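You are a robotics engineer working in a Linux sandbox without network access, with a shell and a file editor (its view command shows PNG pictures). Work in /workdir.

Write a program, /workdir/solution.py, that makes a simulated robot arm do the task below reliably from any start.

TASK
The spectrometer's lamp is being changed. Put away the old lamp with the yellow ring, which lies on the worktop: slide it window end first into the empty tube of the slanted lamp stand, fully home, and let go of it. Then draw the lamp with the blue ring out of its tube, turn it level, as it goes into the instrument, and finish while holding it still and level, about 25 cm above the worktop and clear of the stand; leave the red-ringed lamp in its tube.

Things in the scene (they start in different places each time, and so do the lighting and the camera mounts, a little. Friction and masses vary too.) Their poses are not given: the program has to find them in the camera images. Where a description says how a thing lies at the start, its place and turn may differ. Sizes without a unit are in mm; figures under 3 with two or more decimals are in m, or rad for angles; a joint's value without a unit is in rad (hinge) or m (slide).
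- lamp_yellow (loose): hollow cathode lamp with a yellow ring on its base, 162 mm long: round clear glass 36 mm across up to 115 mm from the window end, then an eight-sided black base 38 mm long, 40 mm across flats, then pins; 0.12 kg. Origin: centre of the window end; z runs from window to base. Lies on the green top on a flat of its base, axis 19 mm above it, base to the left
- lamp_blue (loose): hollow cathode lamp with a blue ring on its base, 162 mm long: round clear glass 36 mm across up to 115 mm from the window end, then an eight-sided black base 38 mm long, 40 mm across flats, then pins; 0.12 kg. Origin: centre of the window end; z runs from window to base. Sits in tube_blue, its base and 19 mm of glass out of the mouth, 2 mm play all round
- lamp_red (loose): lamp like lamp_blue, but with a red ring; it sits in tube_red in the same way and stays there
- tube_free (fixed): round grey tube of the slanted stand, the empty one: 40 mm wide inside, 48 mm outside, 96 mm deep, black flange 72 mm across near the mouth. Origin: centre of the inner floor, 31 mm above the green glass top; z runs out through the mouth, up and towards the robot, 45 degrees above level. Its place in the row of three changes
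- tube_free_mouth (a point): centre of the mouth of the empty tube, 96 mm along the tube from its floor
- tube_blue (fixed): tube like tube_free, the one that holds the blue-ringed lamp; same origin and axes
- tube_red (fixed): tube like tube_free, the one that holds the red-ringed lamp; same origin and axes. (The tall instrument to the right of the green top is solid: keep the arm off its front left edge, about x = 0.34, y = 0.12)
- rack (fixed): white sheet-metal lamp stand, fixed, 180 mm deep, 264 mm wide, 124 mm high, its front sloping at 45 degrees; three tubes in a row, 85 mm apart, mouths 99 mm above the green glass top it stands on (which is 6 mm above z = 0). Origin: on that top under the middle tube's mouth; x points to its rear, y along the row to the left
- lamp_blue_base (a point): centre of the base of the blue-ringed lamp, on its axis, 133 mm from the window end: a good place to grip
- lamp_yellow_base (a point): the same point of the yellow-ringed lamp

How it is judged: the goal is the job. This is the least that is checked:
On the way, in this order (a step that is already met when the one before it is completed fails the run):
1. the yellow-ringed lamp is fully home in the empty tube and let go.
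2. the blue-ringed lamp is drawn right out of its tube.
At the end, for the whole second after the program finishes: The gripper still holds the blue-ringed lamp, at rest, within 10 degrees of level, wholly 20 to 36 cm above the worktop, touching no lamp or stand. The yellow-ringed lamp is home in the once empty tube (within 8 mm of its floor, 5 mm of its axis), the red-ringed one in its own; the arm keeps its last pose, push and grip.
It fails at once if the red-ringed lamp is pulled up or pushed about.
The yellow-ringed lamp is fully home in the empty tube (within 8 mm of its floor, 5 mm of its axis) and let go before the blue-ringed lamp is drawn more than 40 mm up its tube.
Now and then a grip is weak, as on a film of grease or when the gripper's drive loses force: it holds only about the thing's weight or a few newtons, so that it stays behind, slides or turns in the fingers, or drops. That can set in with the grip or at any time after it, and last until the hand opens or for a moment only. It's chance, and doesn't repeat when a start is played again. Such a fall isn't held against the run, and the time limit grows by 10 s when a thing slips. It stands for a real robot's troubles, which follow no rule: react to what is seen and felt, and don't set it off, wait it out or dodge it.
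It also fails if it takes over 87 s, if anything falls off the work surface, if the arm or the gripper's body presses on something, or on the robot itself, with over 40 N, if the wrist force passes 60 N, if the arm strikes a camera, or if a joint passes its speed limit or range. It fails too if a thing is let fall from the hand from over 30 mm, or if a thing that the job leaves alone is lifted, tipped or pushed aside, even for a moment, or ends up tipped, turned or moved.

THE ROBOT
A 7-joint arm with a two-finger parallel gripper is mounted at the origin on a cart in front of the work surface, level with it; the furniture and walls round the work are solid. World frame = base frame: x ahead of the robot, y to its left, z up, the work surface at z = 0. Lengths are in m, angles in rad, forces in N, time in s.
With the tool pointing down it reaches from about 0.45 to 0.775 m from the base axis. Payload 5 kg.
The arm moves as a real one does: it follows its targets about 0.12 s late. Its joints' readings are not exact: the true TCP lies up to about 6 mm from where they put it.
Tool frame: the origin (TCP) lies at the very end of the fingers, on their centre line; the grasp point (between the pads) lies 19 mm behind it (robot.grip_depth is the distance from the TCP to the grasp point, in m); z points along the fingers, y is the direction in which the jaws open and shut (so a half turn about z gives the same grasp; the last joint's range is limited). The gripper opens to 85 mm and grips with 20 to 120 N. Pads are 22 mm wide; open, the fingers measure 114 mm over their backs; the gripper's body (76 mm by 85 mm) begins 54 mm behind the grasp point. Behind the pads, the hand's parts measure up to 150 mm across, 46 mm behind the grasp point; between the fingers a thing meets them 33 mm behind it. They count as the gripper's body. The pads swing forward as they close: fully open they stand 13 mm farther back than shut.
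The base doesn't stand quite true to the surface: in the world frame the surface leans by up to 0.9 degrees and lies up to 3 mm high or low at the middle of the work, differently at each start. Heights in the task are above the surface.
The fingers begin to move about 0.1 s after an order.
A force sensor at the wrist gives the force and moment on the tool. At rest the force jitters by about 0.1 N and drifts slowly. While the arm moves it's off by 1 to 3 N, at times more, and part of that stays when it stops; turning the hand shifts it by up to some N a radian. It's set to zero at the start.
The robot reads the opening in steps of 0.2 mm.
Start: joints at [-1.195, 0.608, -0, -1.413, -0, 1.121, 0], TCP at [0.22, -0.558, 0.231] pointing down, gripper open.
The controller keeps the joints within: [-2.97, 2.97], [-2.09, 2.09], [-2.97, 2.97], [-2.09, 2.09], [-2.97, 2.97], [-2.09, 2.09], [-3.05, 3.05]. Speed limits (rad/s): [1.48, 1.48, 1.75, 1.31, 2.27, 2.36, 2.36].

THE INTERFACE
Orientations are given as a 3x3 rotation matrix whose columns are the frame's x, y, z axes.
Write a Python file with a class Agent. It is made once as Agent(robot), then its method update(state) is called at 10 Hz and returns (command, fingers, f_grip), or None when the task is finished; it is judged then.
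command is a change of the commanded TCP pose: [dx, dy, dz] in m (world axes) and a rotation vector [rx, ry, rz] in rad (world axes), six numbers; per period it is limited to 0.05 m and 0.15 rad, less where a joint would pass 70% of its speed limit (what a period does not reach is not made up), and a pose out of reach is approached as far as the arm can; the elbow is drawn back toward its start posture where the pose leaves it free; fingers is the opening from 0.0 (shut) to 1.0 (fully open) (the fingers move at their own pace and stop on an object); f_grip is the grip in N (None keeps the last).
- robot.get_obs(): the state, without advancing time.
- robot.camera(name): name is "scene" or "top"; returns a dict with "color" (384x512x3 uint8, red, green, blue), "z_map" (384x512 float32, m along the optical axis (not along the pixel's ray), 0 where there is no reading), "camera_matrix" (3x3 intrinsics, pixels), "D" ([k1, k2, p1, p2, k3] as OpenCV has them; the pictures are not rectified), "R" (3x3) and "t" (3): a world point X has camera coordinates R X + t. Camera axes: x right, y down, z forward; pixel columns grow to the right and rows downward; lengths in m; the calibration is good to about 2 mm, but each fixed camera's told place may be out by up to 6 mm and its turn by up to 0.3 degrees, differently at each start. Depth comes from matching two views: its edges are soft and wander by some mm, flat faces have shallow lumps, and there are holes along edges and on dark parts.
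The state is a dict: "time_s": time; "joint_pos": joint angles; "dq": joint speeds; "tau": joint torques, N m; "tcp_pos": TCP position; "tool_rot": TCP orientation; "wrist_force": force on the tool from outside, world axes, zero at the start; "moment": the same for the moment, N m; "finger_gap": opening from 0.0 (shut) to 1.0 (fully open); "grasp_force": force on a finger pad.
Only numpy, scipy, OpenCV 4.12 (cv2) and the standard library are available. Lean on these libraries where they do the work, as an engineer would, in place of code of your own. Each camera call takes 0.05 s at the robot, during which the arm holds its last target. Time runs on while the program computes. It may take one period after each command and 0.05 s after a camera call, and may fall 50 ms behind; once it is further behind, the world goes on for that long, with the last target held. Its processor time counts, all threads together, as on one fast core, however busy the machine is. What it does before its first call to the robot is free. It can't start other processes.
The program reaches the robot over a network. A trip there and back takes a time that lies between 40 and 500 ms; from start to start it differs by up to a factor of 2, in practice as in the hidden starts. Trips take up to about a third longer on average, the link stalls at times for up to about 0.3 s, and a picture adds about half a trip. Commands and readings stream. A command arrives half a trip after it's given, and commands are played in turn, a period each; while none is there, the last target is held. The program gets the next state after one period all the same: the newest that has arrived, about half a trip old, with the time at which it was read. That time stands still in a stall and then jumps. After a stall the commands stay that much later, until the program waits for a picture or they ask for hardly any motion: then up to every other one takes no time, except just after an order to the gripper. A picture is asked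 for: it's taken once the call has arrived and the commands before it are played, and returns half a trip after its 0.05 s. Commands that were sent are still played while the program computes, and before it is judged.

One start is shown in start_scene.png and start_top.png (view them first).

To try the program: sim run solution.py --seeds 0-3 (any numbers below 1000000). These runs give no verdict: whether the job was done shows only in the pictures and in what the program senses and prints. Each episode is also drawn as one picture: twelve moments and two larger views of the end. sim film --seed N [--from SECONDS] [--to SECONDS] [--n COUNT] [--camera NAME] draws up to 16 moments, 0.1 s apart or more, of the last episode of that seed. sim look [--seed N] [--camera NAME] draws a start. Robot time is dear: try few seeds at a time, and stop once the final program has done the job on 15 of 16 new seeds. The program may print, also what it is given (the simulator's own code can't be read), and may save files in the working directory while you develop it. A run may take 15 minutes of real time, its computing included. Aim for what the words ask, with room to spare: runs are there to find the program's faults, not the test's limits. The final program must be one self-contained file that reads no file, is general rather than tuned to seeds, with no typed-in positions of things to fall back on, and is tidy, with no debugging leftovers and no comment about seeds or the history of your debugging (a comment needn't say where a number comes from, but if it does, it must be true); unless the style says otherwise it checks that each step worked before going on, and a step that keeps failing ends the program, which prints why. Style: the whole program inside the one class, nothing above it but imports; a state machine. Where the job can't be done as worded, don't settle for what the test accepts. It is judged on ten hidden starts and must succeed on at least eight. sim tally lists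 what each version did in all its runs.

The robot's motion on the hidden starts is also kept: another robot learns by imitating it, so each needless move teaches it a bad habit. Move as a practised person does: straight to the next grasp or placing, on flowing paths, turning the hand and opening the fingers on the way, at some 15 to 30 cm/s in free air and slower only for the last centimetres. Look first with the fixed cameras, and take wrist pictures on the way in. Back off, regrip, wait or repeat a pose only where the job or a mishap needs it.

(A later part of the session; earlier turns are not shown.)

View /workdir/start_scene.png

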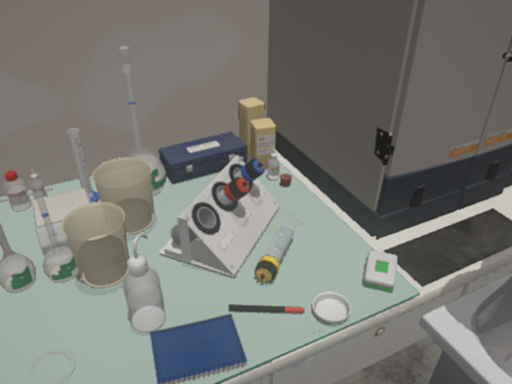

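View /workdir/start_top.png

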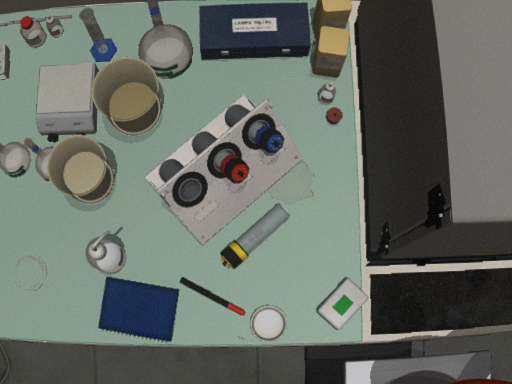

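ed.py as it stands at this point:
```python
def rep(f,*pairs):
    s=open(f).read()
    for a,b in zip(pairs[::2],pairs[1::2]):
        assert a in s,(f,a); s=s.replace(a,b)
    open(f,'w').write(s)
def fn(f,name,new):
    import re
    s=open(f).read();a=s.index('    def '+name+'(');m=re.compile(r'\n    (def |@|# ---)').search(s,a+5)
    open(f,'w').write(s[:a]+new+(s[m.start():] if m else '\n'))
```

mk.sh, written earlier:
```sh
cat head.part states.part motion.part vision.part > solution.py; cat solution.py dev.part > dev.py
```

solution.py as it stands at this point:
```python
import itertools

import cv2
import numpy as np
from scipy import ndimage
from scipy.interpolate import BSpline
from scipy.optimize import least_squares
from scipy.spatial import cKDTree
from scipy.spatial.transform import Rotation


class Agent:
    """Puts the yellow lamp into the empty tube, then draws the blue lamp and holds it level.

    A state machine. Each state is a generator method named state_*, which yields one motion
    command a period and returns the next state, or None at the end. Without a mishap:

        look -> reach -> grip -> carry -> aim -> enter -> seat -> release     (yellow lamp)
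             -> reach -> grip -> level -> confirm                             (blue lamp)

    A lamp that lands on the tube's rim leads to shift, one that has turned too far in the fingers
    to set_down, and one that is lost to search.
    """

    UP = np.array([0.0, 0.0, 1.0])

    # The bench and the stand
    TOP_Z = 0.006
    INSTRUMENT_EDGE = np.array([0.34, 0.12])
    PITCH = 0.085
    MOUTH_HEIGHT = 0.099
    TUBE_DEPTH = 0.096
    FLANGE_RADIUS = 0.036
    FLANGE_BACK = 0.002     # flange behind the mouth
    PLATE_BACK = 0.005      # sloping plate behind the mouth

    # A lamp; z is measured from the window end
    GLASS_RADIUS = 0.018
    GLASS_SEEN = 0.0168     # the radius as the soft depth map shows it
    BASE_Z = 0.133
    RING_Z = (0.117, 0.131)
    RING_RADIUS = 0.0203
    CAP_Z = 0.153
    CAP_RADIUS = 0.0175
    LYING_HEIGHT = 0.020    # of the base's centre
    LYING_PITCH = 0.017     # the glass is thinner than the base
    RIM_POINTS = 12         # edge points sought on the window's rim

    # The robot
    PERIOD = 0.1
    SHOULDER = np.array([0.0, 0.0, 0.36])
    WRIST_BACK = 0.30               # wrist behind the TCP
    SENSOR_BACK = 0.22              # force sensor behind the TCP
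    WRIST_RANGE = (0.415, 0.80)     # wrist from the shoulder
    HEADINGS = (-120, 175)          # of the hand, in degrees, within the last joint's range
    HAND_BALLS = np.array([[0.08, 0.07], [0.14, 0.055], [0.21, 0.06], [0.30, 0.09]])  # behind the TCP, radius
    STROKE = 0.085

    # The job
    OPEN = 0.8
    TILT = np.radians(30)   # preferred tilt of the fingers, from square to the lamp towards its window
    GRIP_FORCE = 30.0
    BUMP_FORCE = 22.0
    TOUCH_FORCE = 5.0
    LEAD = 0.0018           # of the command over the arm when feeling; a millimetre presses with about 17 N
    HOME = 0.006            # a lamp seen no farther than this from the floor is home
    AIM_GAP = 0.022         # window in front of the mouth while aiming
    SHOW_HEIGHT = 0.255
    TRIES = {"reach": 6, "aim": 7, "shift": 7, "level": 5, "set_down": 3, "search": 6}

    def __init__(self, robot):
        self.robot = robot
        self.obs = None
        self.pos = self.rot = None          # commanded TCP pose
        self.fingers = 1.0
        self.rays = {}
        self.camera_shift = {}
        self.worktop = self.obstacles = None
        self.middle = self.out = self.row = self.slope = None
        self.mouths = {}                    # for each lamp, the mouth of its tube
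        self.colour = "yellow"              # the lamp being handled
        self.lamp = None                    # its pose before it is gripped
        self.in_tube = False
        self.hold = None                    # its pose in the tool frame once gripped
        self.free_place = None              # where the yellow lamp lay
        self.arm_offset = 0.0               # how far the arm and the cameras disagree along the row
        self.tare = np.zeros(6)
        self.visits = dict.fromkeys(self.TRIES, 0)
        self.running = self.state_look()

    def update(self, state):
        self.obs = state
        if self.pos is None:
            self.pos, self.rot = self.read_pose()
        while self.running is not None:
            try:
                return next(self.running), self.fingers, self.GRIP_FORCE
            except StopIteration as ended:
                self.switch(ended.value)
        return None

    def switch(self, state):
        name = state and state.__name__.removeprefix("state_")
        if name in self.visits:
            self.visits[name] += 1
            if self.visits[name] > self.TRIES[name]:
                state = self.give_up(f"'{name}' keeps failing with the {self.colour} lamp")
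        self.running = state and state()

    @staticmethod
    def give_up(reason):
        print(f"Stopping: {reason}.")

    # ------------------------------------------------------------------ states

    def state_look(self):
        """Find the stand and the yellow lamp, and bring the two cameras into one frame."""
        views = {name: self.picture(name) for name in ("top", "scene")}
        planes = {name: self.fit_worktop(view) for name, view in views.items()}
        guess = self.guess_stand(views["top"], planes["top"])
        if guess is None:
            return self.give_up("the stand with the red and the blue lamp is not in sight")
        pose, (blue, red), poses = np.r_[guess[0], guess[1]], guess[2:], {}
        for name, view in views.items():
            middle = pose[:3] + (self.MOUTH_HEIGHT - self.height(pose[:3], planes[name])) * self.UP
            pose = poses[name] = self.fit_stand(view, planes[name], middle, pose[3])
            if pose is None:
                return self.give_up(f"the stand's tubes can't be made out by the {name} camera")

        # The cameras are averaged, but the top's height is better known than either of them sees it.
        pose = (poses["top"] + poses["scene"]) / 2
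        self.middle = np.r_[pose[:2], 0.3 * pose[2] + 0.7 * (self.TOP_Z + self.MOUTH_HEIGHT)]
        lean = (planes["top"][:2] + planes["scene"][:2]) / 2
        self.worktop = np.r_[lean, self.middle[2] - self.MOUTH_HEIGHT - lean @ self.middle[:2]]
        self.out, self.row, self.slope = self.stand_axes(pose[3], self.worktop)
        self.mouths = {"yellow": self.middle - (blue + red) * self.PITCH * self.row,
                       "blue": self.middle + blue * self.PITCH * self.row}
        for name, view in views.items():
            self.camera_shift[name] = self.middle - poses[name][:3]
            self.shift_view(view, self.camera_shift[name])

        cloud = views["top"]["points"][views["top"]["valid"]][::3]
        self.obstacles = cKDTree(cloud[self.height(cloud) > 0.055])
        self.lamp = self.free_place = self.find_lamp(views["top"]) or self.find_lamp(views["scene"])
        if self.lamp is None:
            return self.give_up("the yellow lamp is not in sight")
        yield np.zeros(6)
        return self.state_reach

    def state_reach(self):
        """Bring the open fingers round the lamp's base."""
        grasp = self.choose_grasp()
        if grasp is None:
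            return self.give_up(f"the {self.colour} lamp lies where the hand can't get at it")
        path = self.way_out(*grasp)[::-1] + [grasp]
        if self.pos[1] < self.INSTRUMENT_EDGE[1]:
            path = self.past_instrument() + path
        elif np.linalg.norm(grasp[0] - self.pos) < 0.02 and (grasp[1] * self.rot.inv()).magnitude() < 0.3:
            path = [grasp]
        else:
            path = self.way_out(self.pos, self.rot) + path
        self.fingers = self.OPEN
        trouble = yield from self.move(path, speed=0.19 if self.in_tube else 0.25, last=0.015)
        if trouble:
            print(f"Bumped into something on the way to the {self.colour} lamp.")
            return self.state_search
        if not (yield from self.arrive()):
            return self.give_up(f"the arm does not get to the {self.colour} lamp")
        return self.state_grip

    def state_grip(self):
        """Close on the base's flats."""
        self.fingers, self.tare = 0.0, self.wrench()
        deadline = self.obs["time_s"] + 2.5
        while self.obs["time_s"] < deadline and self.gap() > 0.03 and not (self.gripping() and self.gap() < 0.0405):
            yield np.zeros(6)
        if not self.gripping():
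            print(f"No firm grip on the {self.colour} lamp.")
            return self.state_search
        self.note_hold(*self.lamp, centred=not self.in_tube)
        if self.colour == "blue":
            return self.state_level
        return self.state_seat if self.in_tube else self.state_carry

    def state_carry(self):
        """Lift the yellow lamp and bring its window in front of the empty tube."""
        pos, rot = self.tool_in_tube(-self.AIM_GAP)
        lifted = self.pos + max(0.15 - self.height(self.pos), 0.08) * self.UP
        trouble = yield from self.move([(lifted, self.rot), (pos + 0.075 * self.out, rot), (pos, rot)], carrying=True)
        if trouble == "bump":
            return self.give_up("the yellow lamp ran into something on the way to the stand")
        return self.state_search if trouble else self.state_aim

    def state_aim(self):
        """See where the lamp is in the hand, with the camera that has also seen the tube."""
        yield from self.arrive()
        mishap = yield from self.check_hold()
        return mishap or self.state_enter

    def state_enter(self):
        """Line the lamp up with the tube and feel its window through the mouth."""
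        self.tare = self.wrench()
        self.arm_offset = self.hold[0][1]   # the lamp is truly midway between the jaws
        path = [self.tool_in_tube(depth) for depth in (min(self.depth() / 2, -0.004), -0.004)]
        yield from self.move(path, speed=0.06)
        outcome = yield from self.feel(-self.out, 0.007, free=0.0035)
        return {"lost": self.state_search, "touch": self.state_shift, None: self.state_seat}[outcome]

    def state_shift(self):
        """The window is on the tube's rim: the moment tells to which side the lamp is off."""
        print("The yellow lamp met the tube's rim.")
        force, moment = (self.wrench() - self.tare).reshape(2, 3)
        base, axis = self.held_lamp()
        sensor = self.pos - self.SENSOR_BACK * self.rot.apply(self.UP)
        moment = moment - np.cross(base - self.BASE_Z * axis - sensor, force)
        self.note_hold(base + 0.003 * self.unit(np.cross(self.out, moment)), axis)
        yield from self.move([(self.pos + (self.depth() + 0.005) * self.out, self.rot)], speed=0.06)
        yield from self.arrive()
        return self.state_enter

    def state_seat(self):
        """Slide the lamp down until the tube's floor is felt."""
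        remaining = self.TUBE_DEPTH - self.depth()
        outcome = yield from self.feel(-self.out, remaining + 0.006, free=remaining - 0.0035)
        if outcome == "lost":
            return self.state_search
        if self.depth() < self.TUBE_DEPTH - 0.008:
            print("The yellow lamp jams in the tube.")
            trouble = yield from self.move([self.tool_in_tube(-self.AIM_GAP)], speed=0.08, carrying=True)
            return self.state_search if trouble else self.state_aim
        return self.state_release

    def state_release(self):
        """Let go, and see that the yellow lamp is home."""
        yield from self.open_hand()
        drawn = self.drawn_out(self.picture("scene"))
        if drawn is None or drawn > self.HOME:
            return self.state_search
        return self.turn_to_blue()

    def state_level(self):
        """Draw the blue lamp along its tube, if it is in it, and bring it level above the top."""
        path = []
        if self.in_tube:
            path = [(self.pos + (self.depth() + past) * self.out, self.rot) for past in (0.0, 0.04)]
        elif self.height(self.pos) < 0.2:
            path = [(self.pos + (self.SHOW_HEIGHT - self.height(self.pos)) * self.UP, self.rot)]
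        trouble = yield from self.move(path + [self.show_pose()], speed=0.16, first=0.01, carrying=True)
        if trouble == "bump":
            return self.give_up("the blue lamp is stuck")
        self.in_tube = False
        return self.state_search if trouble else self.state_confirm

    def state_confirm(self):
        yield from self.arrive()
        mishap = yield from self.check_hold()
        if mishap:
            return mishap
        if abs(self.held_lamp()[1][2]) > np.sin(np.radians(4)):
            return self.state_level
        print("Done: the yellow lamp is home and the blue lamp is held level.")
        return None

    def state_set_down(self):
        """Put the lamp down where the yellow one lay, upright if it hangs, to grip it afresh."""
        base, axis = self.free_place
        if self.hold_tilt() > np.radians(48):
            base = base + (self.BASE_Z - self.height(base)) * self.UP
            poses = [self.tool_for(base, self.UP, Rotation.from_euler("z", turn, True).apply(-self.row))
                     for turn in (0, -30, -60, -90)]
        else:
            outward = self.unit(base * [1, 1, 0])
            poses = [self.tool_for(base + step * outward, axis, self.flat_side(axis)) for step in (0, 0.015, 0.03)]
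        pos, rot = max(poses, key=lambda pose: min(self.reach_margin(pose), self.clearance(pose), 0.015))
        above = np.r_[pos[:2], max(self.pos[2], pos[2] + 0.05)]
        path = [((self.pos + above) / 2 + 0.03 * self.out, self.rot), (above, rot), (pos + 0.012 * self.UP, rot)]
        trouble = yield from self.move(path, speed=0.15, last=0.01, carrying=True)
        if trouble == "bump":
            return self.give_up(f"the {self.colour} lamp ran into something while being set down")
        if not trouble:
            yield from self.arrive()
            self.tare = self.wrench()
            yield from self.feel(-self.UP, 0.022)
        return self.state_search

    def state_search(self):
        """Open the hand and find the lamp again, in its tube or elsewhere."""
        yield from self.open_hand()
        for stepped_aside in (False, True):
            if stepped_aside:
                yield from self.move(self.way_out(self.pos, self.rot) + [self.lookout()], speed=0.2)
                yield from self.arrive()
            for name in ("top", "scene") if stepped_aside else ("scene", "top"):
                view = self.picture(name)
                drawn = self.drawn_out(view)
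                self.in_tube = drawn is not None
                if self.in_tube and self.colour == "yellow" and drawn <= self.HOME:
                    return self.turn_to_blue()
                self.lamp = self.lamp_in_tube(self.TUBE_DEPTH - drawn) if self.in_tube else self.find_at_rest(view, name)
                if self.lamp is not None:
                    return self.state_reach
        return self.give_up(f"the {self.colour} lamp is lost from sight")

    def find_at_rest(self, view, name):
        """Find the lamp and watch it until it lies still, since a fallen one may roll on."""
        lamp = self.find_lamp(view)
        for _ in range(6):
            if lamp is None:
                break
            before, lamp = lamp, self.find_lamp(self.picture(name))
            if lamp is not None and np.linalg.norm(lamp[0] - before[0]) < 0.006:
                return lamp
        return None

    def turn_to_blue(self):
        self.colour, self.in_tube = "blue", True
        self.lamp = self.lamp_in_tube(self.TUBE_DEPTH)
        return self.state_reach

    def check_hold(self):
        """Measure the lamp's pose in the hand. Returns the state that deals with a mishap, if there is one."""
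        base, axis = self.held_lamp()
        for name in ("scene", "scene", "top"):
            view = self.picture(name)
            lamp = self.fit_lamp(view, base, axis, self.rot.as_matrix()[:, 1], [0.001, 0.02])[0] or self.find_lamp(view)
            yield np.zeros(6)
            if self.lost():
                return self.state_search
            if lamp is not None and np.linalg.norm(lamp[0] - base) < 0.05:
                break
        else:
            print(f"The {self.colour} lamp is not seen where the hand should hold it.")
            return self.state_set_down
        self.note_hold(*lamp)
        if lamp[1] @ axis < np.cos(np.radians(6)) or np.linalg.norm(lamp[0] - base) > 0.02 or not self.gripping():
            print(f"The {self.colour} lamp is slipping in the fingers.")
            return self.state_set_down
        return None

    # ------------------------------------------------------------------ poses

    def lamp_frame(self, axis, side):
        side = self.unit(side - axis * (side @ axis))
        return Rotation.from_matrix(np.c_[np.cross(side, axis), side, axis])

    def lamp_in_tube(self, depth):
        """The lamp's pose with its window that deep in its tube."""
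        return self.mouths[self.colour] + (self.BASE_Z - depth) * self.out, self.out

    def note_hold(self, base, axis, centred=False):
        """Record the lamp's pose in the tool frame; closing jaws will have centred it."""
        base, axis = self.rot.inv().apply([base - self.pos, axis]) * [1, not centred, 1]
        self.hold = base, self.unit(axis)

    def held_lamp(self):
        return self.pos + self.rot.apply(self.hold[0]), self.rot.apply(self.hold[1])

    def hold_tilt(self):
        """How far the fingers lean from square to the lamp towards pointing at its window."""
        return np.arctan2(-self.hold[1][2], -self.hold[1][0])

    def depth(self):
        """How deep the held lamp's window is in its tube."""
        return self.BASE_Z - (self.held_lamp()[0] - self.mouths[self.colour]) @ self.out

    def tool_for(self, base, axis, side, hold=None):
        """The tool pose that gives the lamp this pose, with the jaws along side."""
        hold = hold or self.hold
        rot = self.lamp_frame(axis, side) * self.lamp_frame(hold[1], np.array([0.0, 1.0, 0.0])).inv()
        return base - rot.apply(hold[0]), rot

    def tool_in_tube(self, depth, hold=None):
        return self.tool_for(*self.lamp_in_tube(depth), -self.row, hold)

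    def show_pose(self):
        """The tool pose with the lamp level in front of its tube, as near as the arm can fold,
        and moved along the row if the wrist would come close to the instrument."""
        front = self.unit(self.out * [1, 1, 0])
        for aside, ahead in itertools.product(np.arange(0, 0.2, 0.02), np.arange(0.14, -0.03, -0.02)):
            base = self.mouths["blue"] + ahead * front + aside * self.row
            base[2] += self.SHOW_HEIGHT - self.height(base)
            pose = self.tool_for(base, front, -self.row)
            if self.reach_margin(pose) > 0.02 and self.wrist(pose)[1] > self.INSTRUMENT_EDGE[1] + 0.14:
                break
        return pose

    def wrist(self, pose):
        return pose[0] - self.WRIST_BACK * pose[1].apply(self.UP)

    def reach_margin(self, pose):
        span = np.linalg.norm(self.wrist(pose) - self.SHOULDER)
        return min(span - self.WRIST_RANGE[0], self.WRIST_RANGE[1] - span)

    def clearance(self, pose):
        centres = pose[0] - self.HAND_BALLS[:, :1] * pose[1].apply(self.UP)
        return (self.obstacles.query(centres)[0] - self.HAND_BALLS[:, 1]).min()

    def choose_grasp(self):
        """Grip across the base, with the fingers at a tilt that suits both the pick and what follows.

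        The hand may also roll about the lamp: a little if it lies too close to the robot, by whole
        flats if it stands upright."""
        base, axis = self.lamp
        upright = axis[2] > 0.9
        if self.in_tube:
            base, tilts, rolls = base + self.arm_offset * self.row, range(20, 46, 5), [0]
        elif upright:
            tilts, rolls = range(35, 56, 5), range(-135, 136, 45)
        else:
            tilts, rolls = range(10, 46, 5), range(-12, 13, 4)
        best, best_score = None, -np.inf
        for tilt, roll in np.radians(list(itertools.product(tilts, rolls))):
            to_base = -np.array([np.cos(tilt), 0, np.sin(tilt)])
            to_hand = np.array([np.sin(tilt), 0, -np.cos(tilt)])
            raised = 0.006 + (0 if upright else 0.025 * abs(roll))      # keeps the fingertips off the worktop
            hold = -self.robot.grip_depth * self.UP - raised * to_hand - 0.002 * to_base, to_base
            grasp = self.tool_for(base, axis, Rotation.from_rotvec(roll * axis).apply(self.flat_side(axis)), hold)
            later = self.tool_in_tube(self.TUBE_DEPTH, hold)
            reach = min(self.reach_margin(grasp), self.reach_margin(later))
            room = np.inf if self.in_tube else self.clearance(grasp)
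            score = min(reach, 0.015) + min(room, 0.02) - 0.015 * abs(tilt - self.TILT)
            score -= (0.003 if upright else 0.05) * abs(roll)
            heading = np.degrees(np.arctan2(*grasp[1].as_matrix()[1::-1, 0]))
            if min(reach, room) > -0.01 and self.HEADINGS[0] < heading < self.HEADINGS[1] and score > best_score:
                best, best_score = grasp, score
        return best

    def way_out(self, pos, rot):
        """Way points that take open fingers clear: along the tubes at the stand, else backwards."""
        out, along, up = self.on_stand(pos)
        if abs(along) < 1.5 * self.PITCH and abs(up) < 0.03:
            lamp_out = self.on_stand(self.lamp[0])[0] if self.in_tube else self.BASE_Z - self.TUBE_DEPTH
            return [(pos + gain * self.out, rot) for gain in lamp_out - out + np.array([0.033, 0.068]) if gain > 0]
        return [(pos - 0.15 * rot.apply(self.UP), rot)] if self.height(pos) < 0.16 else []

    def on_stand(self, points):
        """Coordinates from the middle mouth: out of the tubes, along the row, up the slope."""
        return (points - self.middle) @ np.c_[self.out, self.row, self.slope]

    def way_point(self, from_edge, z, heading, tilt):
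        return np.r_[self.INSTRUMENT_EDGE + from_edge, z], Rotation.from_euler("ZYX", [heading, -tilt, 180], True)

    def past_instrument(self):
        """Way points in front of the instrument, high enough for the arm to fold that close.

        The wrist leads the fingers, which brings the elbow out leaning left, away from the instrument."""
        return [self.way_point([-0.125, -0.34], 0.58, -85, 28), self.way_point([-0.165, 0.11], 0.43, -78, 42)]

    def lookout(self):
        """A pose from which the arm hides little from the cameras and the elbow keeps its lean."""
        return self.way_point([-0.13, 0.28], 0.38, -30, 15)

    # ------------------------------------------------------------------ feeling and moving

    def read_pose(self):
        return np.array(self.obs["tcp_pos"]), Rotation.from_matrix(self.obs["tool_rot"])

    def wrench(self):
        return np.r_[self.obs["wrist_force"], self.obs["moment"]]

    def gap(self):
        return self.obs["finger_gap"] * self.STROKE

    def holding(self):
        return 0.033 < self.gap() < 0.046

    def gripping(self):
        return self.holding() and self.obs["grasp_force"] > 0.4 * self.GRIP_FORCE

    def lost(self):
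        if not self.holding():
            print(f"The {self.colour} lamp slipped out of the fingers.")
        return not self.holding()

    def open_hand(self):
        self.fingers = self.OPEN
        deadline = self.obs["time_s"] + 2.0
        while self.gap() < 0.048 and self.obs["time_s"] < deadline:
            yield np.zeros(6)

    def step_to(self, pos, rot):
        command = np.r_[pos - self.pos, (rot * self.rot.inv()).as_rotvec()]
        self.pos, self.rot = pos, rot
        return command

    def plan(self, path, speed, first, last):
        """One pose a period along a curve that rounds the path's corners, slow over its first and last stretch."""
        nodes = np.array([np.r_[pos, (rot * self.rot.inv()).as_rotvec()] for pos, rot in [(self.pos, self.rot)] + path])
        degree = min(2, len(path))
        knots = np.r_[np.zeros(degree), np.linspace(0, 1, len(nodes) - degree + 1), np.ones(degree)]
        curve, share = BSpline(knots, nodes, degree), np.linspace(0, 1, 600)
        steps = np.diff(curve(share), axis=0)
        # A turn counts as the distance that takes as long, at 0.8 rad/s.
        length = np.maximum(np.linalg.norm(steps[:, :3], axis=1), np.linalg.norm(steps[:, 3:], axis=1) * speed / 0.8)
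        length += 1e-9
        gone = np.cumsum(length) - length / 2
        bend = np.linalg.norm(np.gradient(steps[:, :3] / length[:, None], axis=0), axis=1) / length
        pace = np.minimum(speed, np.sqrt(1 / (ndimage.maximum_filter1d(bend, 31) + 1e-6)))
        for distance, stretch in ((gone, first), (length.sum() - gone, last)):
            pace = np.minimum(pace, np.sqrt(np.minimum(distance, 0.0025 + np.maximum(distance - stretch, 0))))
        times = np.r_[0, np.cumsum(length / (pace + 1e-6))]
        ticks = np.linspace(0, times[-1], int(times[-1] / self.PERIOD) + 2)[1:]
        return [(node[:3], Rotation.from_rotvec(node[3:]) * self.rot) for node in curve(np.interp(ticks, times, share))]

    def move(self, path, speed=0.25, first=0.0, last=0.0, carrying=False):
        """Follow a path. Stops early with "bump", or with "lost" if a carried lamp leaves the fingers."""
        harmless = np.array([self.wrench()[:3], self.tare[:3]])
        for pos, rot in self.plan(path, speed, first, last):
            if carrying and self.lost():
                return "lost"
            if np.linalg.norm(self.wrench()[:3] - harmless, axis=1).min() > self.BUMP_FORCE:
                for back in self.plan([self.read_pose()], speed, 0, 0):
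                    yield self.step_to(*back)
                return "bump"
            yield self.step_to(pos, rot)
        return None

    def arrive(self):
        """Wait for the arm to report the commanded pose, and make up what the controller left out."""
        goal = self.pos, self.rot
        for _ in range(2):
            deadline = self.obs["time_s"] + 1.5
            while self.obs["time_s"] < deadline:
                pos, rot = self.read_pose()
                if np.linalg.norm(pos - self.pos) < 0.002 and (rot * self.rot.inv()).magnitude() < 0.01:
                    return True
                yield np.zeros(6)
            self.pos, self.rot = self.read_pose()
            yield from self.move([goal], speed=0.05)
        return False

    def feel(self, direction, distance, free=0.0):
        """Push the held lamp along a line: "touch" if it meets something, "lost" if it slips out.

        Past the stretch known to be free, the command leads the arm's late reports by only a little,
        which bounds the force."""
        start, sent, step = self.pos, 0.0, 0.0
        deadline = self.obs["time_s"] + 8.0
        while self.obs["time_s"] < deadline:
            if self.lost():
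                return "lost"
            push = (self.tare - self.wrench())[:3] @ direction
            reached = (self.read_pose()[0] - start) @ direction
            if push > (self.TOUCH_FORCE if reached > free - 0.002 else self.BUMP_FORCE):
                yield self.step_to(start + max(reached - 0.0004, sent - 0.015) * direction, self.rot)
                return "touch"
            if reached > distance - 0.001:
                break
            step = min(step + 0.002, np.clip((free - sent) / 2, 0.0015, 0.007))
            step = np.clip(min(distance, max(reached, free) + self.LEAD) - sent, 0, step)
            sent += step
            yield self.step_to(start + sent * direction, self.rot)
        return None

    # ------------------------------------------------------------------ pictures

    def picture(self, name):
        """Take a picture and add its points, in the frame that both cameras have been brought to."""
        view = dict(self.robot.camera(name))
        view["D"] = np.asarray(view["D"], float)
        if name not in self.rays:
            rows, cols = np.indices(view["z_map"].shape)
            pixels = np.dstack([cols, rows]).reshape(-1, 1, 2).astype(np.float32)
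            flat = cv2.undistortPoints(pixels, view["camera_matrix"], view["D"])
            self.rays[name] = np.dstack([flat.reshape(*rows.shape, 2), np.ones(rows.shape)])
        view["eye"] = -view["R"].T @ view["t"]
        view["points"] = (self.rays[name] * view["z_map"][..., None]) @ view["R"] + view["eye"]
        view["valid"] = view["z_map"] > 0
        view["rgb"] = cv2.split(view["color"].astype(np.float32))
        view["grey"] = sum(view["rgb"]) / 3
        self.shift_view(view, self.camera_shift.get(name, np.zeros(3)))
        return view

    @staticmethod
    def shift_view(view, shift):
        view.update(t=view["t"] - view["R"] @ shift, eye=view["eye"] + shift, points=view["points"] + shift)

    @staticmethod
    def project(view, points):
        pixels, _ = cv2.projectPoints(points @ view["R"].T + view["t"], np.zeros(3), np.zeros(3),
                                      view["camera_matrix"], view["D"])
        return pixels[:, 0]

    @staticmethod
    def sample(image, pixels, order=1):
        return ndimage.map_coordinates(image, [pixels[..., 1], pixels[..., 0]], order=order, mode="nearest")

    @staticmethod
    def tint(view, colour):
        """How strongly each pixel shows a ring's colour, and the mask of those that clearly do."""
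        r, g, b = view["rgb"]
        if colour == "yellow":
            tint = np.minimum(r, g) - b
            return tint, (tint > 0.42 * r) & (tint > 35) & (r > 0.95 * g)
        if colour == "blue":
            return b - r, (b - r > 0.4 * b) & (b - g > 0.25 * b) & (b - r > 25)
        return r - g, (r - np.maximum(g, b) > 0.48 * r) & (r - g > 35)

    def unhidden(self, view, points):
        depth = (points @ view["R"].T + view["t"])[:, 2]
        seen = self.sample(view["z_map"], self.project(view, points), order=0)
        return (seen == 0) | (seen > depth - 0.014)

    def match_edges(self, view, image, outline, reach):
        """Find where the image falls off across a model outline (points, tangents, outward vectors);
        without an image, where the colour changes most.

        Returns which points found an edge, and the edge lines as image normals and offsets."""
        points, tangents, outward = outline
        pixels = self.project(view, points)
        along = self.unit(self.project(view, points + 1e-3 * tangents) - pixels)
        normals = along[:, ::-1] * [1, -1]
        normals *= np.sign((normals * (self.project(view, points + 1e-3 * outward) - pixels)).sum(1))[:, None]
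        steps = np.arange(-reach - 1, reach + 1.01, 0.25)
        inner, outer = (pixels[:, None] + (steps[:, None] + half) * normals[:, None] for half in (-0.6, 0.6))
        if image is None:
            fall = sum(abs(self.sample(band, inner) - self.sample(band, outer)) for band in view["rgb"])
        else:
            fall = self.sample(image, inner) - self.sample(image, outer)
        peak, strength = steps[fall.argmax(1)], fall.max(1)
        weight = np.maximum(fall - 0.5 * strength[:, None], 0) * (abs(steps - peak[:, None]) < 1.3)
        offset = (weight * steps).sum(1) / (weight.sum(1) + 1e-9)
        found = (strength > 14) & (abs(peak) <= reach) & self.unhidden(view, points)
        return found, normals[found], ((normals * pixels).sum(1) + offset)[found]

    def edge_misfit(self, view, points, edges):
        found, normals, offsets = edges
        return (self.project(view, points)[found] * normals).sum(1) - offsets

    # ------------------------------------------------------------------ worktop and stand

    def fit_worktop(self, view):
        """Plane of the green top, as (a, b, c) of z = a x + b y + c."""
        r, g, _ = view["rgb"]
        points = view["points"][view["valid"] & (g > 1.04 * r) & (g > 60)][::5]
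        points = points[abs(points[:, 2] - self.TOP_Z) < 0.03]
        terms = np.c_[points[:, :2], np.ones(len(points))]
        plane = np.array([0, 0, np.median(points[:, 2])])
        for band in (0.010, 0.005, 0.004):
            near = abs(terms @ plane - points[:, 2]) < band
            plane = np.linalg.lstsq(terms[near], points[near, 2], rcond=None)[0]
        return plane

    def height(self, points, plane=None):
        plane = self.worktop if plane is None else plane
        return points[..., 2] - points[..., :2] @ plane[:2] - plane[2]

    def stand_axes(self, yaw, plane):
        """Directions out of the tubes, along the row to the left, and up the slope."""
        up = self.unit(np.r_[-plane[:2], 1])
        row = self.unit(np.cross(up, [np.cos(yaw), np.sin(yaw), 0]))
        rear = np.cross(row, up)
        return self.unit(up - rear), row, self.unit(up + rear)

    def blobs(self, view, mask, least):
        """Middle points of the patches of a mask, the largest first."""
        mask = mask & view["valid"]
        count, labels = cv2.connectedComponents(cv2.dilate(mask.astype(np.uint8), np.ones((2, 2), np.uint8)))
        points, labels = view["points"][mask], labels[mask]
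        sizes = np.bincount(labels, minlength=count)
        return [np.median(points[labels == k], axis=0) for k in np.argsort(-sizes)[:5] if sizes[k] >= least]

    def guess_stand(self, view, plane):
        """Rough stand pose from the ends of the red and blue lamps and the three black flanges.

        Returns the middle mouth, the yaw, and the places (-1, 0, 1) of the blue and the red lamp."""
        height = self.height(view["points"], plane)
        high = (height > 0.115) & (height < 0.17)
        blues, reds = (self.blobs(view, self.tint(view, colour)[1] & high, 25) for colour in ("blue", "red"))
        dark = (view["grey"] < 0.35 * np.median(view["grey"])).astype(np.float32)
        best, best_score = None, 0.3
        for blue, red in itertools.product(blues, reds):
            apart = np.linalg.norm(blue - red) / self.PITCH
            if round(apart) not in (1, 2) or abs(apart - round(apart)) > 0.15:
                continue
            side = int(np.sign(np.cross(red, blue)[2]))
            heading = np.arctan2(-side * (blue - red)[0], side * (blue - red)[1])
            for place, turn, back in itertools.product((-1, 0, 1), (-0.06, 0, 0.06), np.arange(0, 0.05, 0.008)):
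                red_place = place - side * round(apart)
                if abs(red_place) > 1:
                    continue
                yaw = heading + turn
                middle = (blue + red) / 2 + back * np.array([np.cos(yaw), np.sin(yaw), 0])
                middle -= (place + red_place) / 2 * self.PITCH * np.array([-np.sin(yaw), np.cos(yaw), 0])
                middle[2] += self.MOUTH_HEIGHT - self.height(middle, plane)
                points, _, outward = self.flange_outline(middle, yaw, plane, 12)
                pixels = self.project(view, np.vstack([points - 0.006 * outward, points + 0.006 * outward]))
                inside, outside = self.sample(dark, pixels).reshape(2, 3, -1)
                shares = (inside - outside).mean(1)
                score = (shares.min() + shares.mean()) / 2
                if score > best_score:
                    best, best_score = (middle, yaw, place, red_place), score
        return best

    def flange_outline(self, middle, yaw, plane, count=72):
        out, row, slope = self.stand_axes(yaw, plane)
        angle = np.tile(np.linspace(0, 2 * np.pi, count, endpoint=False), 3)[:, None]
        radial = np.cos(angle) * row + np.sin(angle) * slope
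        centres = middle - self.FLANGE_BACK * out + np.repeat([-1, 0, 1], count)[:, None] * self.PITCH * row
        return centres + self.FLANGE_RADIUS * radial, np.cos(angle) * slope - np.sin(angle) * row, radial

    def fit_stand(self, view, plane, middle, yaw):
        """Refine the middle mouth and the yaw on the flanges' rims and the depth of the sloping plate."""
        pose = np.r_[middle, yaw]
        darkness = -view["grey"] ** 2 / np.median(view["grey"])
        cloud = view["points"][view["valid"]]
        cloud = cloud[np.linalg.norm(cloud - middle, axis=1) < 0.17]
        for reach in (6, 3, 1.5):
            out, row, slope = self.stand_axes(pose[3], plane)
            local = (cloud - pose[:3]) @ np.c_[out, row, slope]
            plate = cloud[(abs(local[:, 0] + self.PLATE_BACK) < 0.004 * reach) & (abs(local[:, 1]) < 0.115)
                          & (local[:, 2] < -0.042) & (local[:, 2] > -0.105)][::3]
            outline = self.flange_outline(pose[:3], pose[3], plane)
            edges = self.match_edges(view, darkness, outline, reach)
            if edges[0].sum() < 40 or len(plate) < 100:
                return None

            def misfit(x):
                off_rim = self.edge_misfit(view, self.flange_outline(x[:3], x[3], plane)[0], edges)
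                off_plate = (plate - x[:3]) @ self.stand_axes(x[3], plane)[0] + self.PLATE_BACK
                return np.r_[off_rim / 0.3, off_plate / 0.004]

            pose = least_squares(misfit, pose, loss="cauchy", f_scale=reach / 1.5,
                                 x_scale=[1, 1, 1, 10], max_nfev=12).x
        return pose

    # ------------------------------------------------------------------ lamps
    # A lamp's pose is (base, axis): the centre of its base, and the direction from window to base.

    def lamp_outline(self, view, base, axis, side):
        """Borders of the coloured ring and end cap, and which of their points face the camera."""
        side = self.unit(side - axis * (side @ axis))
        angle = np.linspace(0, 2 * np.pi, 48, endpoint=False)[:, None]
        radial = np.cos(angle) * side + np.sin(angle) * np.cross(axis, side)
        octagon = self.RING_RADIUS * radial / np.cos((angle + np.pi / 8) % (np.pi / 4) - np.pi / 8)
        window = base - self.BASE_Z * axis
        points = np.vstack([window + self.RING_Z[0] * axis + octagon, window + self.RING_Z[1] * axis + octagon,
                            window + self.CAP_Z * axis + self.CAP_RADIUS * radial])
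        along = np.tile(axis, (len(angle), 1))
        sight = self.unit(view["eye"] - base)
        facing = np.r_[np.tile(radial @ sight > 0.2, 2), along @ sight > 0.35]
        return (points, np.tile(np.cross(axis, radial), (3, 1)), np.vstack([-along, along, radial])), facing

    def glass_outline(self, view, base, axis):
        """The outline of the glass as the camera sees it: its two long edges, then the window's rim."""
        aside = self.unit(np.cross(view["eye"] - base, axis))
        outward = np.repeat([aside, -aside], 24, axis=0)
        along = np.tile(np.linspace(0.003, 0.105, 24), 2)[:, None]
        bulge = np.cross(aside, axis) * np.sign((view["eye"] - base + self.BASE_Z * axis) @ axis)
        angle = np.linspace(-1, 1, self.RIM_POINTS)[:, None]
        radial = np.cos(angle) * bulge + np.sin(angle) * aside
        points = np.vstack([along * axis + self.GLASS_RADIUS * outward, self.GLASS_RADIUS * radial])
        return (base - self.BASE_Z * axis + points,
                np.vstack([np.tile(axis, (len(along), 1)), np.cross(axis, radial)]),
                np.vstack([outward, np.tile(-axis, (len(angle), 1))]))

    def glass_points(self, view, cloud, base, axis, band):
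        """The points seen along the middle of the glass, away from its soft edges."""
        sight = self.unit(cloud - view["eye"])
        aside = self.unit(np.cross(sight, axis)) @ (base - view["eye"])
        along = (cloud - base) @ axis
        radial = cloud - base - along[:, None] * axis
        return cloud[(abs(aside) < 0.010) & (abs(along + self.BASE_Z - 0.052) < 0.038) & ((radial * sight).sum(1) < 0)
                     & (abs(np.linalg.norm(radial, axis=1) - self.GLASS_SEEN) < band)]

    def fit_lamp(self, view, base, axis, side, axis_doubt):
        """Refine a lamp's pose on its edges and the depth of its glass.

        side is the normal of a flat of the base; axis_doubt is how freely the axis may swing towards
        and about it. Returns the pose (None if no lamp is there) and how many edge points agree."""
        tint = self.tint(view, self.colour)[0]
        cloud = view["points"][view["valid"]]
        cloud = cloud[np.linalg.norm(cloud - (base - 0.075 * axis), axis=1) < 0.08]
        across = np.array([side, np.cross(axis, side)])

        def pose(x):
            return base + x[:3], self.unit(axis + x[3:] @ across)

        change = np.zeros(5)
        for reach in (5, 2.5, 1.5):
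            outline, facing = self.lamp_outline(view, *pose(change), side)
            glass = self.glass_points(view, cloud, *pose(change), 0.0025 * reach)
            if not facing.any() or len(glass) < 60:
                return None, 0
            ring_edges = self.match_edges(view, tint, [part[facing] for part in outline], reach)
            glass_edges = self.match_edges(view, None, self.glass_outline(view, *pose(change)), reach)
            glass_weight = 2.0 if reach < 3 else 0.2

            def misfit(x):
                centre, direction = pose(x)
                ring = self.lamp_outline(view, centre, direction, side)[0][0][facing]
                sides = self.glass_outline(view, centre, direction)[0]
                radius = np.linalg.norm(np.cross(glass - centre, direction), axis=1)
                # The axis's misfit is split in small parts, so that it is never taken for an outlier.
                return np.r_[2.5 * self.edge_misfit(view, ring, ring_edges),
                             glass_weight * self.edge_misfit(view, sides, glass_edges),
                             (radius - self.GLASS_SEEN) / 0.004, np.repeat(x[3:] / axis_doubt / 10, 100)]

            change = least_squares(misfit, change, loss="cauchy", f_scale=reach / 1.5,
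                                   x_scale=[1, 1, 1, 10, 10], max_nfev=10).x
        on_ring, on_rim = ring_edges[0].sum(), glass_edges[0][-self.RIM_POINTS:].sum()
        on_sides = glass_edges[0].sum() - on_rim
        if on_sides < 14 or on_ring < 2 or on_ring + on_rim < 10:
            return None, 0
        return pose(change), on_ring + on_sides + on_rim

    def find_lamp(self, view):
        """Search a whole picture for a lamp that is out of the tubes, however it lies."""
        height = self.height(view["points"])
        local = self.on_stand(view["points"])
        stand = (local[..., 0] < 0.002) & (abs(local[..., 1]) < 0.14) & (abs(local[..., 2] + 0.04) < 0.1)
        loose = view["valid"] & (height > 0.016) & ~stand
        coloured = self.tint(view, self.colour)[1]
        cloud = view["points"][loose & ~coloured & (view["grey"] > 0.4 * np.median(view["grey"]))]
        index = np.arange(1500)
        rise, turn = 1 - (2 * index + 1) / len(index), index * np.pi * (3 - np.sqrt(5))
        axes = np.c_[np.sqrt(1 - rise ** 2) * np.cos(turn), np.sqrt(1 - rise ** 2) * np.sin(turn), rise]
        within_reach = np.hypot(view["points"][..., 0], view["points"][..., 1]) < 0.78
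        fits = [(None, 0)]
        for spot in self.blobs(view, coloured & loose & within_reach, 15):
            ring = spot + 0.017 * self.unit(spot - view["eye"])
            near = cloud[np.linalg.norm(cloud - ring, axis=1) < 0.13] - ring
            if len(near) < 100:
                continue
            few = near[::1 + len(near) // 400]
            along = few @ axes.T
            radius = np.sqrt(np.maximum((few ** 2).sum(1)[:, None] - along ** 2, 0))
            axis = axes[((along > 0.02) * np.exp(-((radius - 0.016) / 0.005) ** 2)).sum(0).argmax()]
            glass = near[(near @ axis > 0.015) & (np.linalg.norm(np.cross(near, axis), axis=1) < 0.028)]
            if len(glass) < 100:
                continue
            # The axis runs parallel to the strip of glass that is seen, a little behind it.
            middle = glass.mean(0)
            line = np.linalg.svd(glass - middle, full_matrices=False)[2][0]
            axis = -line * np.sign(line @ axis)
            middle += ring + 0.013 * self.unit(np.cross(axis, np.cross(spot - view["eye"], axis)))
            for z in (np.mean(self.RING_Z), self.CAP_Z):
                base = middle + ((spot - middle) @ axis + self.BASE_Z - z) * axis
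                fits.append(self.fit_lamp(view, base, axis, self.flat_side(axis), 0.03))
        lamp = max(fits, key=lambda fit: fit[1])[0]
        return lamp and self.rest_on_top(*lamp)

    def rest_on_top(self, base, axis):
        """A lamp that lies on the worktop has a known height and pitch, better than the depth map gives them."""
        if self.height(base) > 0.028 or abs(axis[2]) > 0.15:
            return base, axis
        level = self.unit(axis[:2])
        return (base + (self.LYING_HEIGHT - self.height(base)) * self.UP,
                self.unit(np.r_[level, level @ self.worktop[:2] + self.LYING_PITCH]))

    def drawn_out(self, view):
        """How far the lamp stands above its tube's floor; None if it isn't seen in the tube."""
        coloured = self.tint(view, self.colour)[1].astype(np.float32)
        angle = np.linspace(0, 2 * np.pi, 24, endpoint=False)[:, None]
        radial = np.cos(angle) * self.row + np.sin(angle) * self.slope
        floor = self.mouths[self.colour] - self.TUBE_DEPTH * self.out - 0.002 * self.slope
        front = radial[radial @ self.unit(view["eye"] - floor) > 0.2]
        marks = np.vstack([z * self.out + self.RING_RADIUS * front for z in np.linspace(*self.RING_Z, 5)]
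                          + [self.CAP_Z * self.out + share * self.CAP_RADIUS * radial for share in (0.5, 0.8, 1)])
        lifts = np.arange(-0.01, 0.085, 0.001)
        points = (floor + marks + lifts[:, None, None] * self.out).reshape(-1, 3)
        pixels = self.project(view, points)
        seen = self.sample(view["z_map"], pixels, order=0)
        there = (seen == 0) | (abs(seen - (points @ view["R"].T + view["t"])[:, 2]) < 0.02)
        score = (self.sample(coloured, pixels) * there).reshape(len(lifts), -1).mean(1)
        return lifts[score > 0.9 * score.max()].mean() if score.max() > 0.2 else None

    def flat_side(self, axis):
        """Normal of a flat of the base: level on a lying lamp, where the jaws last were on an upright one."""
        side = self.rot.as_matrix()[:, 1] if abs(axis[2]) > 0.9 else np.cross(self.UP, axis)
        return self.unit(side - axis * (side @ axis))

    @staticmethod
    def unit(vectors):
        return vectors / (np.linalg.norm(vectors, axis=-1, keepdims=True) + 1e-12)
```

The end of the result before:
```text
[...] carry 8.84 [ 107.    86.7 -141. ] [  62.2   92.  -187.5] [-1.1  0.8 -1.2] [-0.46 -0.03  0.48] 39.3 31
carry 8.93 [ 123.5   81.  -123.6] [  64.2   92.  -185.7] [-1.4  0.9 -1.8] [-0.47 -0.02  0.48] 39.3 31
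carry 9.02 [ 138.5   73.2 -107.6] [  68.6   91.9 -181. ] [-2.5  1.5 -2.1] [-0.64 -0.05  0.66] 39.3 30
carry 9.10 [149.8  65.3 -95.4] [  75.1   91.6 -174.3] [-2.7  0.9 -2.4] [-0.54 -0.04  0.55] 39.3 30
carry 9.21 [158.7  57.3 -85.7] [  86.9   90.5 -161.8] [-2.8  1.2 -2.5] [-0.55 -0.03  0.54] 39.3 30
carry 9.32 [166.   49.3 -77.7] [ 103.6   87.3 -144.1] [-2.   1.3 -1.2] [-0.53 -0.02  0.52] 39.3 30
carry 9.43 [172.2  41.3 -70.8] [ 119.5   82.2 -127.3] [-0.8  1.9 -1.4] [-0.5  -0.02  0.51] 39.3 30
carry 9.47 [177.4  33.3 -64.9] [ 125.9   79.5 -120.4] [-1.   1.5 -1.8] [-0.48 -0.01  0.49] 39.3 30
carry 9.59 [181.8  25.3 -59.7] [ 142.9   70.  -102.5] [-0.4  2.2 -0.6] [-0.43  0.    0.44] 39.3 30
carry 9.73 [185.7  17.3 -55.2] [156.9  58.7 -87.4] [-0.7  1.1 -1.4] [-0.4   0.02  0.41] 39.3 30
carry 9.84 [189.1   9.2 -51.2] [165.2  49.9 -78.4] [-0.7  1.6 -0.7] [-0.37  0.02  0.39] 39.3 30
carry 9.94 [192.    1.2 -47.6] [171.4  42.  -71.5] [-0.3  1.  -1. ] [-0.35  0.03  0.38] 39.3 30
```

```bash
cd /workdir; python3 - <<'E'
from ed import *
fn('states.part','check_hold','''    def check_hold(self, again):
        """Measure the lamp's pose in the hand. Returns the state that deals with a mishap, if there is one:
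        again, if the lamp has turned a little once, so that it is posed and looked at anew."""
        base, axis = self.held_lamp()
        for name in ("scene", "scene", "top"):
            view = self.picture(name)
            lamp = self.fit_lamp(view, base, axis, self.jaw_axis(), [0.001, 0.02])[0] or self.find_lamp(view)
            yield np.zeros(6)
            if self.lost():
                return self.state_search
            if lamp is not None and np.linalg.norm(lamp[0] - base) < 0.05:
                break
        else:
            print(f"The {self.colour} lamp is not seen where the hand should hold it.")
            return self.state_set_down
        self.note_hold(*lamp)
        if self.gripping() and lamp[1] @ axis > np.cos(np.radians(3)) and np.linalg.norm(lamp[0] - base) < 0.02:
            return None
        print(f"The {self.colour} lamp has slipped in the fingers.")
        usable = 0 < self.hold_tilt() < self.STEEP and np.linalg.norm(lamp[0] - base) < 0.02
        if self.slipped or not usable or not self.gripping():
            return self.state_set_down
        self.slipped = True
        return again
''')
fn('states.part','state_shift','''    def state_back_off(self):
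        """Return to the aiming pose for another look."""
        trouble = yield from self.move([self.tool_in_tube(-self.AIM_GAP)], speed=0.1, carrying=True)
        return self.state_search if trouble == "lost" else self.state_aim
''')
fn('states.part','state_enter','''    def state_enter(self):
        """Line the lamp up with the tube and feel its window through the mouth."""
        self.tare = self.force()
        self.arm_offset = self.hold[0][1]   # the lamp is truly midway between the jaws
        path = [self.tool_in_tube(depth) for depth in (min(self.depth() / 2, -0.004), -0.004)]
        trouble = ((yield from self.move(path, speed=0.06, carrying=True))
                   or (yield from self.feel(-self.out, 0.0075, touch=5.0, free=0.0045)))
        if trouble == "lost":
            return self.state_search
        if trouble or not self.gripping():
            print("The yellow lamp does not go into the tube as aimed.")
            return self.state_back_off
        return self.state_seat
''')
fn('states.part','state_seat','''    def state_seat(self):
        """Slide the lamp down until the tube's floor is felt."""
        remaining = self.TUBE_DEPTH - self.depth()
        outcome = yield from self.feel(-self.out, remaining + 0.006, touch=3.0, free=remaining - 0.0025)
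        if outcome == "lost":
            return self.state_search
        if self.depth() < self.TUBE_DEPTH - 0.008:
            print("The yellow lamp jams in the tube.")
            return self.state_back_off
        return self.state_release
''')
rep('states.part','''self.check_hold()
        return mishap or''','''self.check_hold(again=self.state_back_off)
        return mishap or''','self.check_hold()','self.check_hold(again=self.state_level)',
'''        if abs(self.held_lamp()[1][2]) > np.sin(np.radians(4)):
            return self.state_level
''','','self.wrench()','self.force()','self.feel(-self.UP, 0.022)','self.feel(-self.UP, 0.02, touch=3.0, free=0.004)',
'self.fingers, self.tare = 0.0, self.force()','self.fingers, self.tare, self.slipped = 0.0, self.force(), False')
rep('motion.part','''    def wrench(self):
        return np.r_[self.obs["wrist_force"], self.obs["moment"]]''','''    def force(self):
        return np.array(self.obs["wrist_force"])''','self.wrench()[:3]','self.force()','self.tare[:3]','self.tare','(self.tare - self.wrench())[:3]','(self.tare - self.force())',
'distance, free=0.0)','distance, touch, free)','(self.TOUCH_FORCE if reached > free - 0.002 else self.BUMP_FORCE)','(touch if reached > free - 0.002 else self.JAM_FORCE)',
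'"touch" if it meets something, "lost"','"touch" once it presses with that force, "lost"',
'step = min(step + 0.002, np.clip((free - sent) / 2, 0.0015, 0.007))','step = np.clip(min(sent / 3, (free - sent) / 2), 0.0015, 0.007)','start, sent, step = self.pos, 0.0, 0.0','start, sent = self.pos, 0.0',
'''        return [(pos - 0.15 * rot.apply(self.UP), rot)] if self.height(pos) < 0.16 else []
''','''        beside_lamp = self.lamp is None or np.linalg.norm(pos - self.lamp[0]) < 0.05
        return [(pos - 0.15 * rot.apply(self.UP), rot)] if self.height(pos) < (0.16 if beside_lamp else 0.05) else []
''','''    def hold_tilt(''','''    def jaw_axis(self):
        return self.rot.as_matrix()[:, 1]

    def hold_tilt(''')
rep('vision.part','self.rot.as_matrix()[:, 1]','self.jaw_axis()')
rep('head.part','    TOUCH_FORCE = 5.0\n','    JAM_FORCE = 10.0\n','    SENSOR_BACK = 0.22              # force sensor behind the TCP\n','','"aim": 7, "shift": 7','"aim": 7',
'        self.free_place =','        self.slipped = False                # whether it has turned in this grip\n        self.free_place =',
'    GRIP_FORCE =','    STEEP = np.radians(50)  # beyond this tilt a lamp counts as hanging from the fingers\n    GRIP_FORCE =',
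'''leads to shift, one that has turned too far in the fingers
    to set_down''','''leads to back_off, one that has turned too far in the fingers
    to set_down''')
open('inj.part','w').write('''
_B=Agent
class Agent(_B):
    n=0;done=False
    def update(s,st):
        c=super().update(st)
        col,nm,after,f=FAULT
        if c is None or s.done:return c
        if s.n or (s.colour==col and s.nm==nm):s.n+=1
        if s.n>after:
            if c[1]>0:s.done=True
            elif f is not None:
                if s.n>after+8 and f>.5:f=0
                if s.n%5==0:print('   inj',round(s.gap(),4),round(st['grasp_force'],1))
                return c[0],f,c[2]
        return c
    def state_enter(s):
        if FAULT[3] is None and not s.done:
            s.done=True;b,x=s.held_lamp();s.note_hold(b+.009*s.slope,x)
        return (yield from super().state_enter())
''')
E
sh mk.sh; inj(){ (cat dev.py inj.part; echo "FAULT=$2") > inj.py; sim run inj.py --seeds $1; }; inj 6 "('yellow','carry',10,39.3/85)"; inj 7 "('yellow','x',0,None)"; inj 9 "('blue','level',3,.55)"; inj 2 "('yellow','carry',12,.55)"
```

```text
seed 6: stopped at 1.38 s: the program stopped with an error, or used up its computing time (1.38 s, 0.43 s of it while the program computed)
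  peaks (forces smoothed over 0.04 s; joint_speed as a share of its limit): {'wrist_N': 0.02, 'joint_speed': 0.0}
  printed:
    Traceback (most recent call last):
      File "/workdir/inj.py", line 915, in update
        c=super().update(st)
      File "/workdir/inj.py", line 907, in update
        c=super().update(st);s.save('log',(s.nm,st,s.pos))
      File "/workdir/inj.py", line 98, in update
        return next(self.running), self.fingers, self.GRIP_FORCE
               ~~~~^^^^^^^^^^^^^^
      File "/workdir/inj.py", line 164, in state_reach
        trouble = yield from self.move(path, speed=0.19 if self.in_tube else 0.25, last=0.015)
                  ^^^^^^^^^^^^^^^^^^^^^^^^^^^^^^^^^^^^^^^^^^^^^^^^^^^^^^^^^^^^^^^^^^^^^^^^^^^^
      File "/workdir/inj.py", line 512, in move
        harmless = np.array([self.force(), self.tare])
    ValueError: setting an array element with a sequence. The requested array has an inhomogeneous shape after 1 dimensions. The detected shape was (2,) + inhomogeneous part.
    r75511
     >1.2 reach [-1.19  0.61  0.   -1.41  0.    1.12  0.  ] gap 0.0850 f 0 
seed 6 drawn, picture: /workdir/pics/film_23_6.png
1 run
seed 7: stopped at 1.32 s: the program stopped with an error, or used up its computing time (1.32 s, 0.39 s of it while the program computed)
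  peaks (forces smoothed over 0.04 s; joint_speed as a share of its limit): {'wrist_N': 0.03, 'joint_speed': 0.0}
  printed:
    Traceback (most recent call last):
      File "/workdir/inj.py", line 915, in update
        c=super().update(st)
      File "/workdir/inj.py", line 907, in update
        c=super().update(st);s.save('log',(s.nm,st,s.pos))
      File "/workdir/inj.py", line 98, in update
        return next(self.running), self.fingers, self.GRIP_FORCE
               ~~~~^^^^^^^^^^^^^^
      File "/workdir/inj.py", line 164, in state_reach
        trouble = yield from self.move(path, speed=0.19 if self.in_tube else 0.25, last=0.015)
                  ^^^^^^^^^^^^^^^^^^^^^^^^^^^^^^^^^^^^^^^^^^^^^^^^^^^^^^^^^^^^^^^^^^^^^^^^^^^^
      File "/workdir/inj.py", line 512, in move
        harmless = np.array([self.force(), self.tare])
    ValueError: setting an array element with a sequence. The requested array has an inhomogeneous shape after 1 dimensions. The detected shape was (2,) + inhomogeneous part.
    r11353
     >1.2 reach [-1.2   0.61 -0.   -1.41 -0.    1.12 -0.  ] gap 0.0850 f 0 
seed 7 drawn, picture: /workdir/pics/film_24_7.png
1 run
seed 9: stopped at 1.33 s: the program stopped with an error, or used up its computing time (1.33 s, 0.45 s of it while the program computed)
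  peaks (forces smoothed over 0.04 s; joint_speed as a share of its limit): {'wrist_N': 0.03, 'joint_speed': 0.0}
  printed:
    Traceback (most recent call last):
      File "/workdir/inj.py", line 915, in update
        c=super().update(st)
      File "/workdir/inj.py", line 907, in update
        c=super().update(st);s.save('log',(s.nm,st,s.pos))
      File "/workdir/inj.py", line 98, in update
        return next(self.running), self.fingers, self.GRIP_FORCE
               ~~~~^^^^^^^^^^^^^^
      File "/workdir/inj.py", line 164, in state_reach
        trouble = yield from self.move(path, speed=0.19 if self.in_tube else 0.25, last=0.015)
                  ^^^^^^^^^^^^^^^^^^^^^^^^^^^^^^^^^^^^^^^^^^^^^^^^^^^^^^^^^^^^^^^^^^^^^^^^^^^^
      File "/workdir/inj.py", line 512, in move
        harmless = np.array([self.force(), self.tare])
    ValueError: setting an array element with a sequence. The requested array has an inhomogeneous shape after 1 dimensions. The detected shape was (2,) + inhomogeneous part.
    r50659
     >1.2 reach [-1.2   0.61  0.   -1.41  0.    1.12 -0.  ] gap 0.0850 f 0 
seed 9 drawn, picture: /workdir/pics/film_25_9.png
1 run
seed 2: stopped at 1.42 s: the program stopped with an error, or used up its computing time (1.42 s, 0.42 s of it while the program computed)
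  peaks (forces smoothed over 0.04 s; joint_speed as a share of its limit): {'wrist_N': 0.02, 'joint_speed': 0.0}
  printed:
    Traceback (most recent call last):
      File "/workdir/inj.py", line 915, in update
        c=super().update(st)
      File "/workdir/inj.py", line 907, in update
        c=super().update(st);s.save('log',(s.nm,st,s.pos))
      File "/workdir/inj.py", line 98, in update
        return next(self.running), self.fingers, self.GRIP_FORCE
               ~~~~^^^^^^^^^^^^^^
      File "/workdir/inj.py", line 164, in state_reach
        trouble = yield from self.move(path, speed=0.19 if self.in_tube else 0.25, last=0.015)
                  ^^^^^^^^^^^^^^^^^^^^^^^^^^^^^^^^^^^^^^^^^^^^^^^^^^^^^^^^^^^^^^^^^^^^^^^^^^^^
      File "/workdir/inj.py", line 512, in move
        harmless = np.array([self.force(), self.tare])
    ValueError: setting an array element with a sequence. The requested array has an inhomogeneous shape after 1 dimensions. The detected shape was (2,) + inhomogeneous part.
    r12431
     >1.3 reach [-1.2   0.61 -0.   -1.41  0.    1.12  0.  ] gap 0.0850 f 0 
seed 2 drawn, picture: /workdir/pics/film_26_2.png
1 run
```

```bash
cd /workdir; sed -i 's/self.tare = np.zeros(6)/self.tare = np.zeros(3)/' head.part; sh mk.sh; cat > inj.sh <<'E'
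(cat dev.py inj.part; echo "FAULT=$2") > inj.py; sim run inj.py --seeds $1
E
OMP_NUM_THREADS=1 python3 off.py s0 s1 && { sh inj.sh 6 "('yellow','carry',10,39.3/85)"; sh inj.sh 7 "('yellow','x',0,None)"; sh inj.sh 9 "('blue','level',3,.55)"; sh inj.sh 2 "('yellow','carry',12,.55)"; }
```

```text
Traceback (most recent call last):
  File "/workdir/off.py", line 31, in <module>
    t,S=run(n,W,verbose=len(sys.argv)==2);print(n,round(t,1),*S.values())
        ~~~^^^^^^^^^^^^^^^^^^^^^^^^^^^^^^
  File "/workdir/off.py", line 21, in run
    c=a.update(dict(time_s=t,joint_pos=q,dq=q*0,tcp_pos=p,tool_rot=R,wrist_force=np.zeros(3),moment=np.zeros(3),finger_gap=g,grasp_force=80*(g<.5)))
  File "/workdir/solution.py", line 98, in update
    return next(self.running), self.fingers, self.GRIP_FORCE
           ~~~~^^^^^^^^^^^^^^
  File "/workdir/solution.py", line 198, in state_aim
    mishap = yield from self.check_hold(again=self.state_back_off)
                        ~~~~~~~~~~~~~~~^^^^^^^^^^^^^^^^^^^^^^^^^^^
TypeError: run.<locals>.A.check_hold() got an unexpected keyword argument 'again'
```

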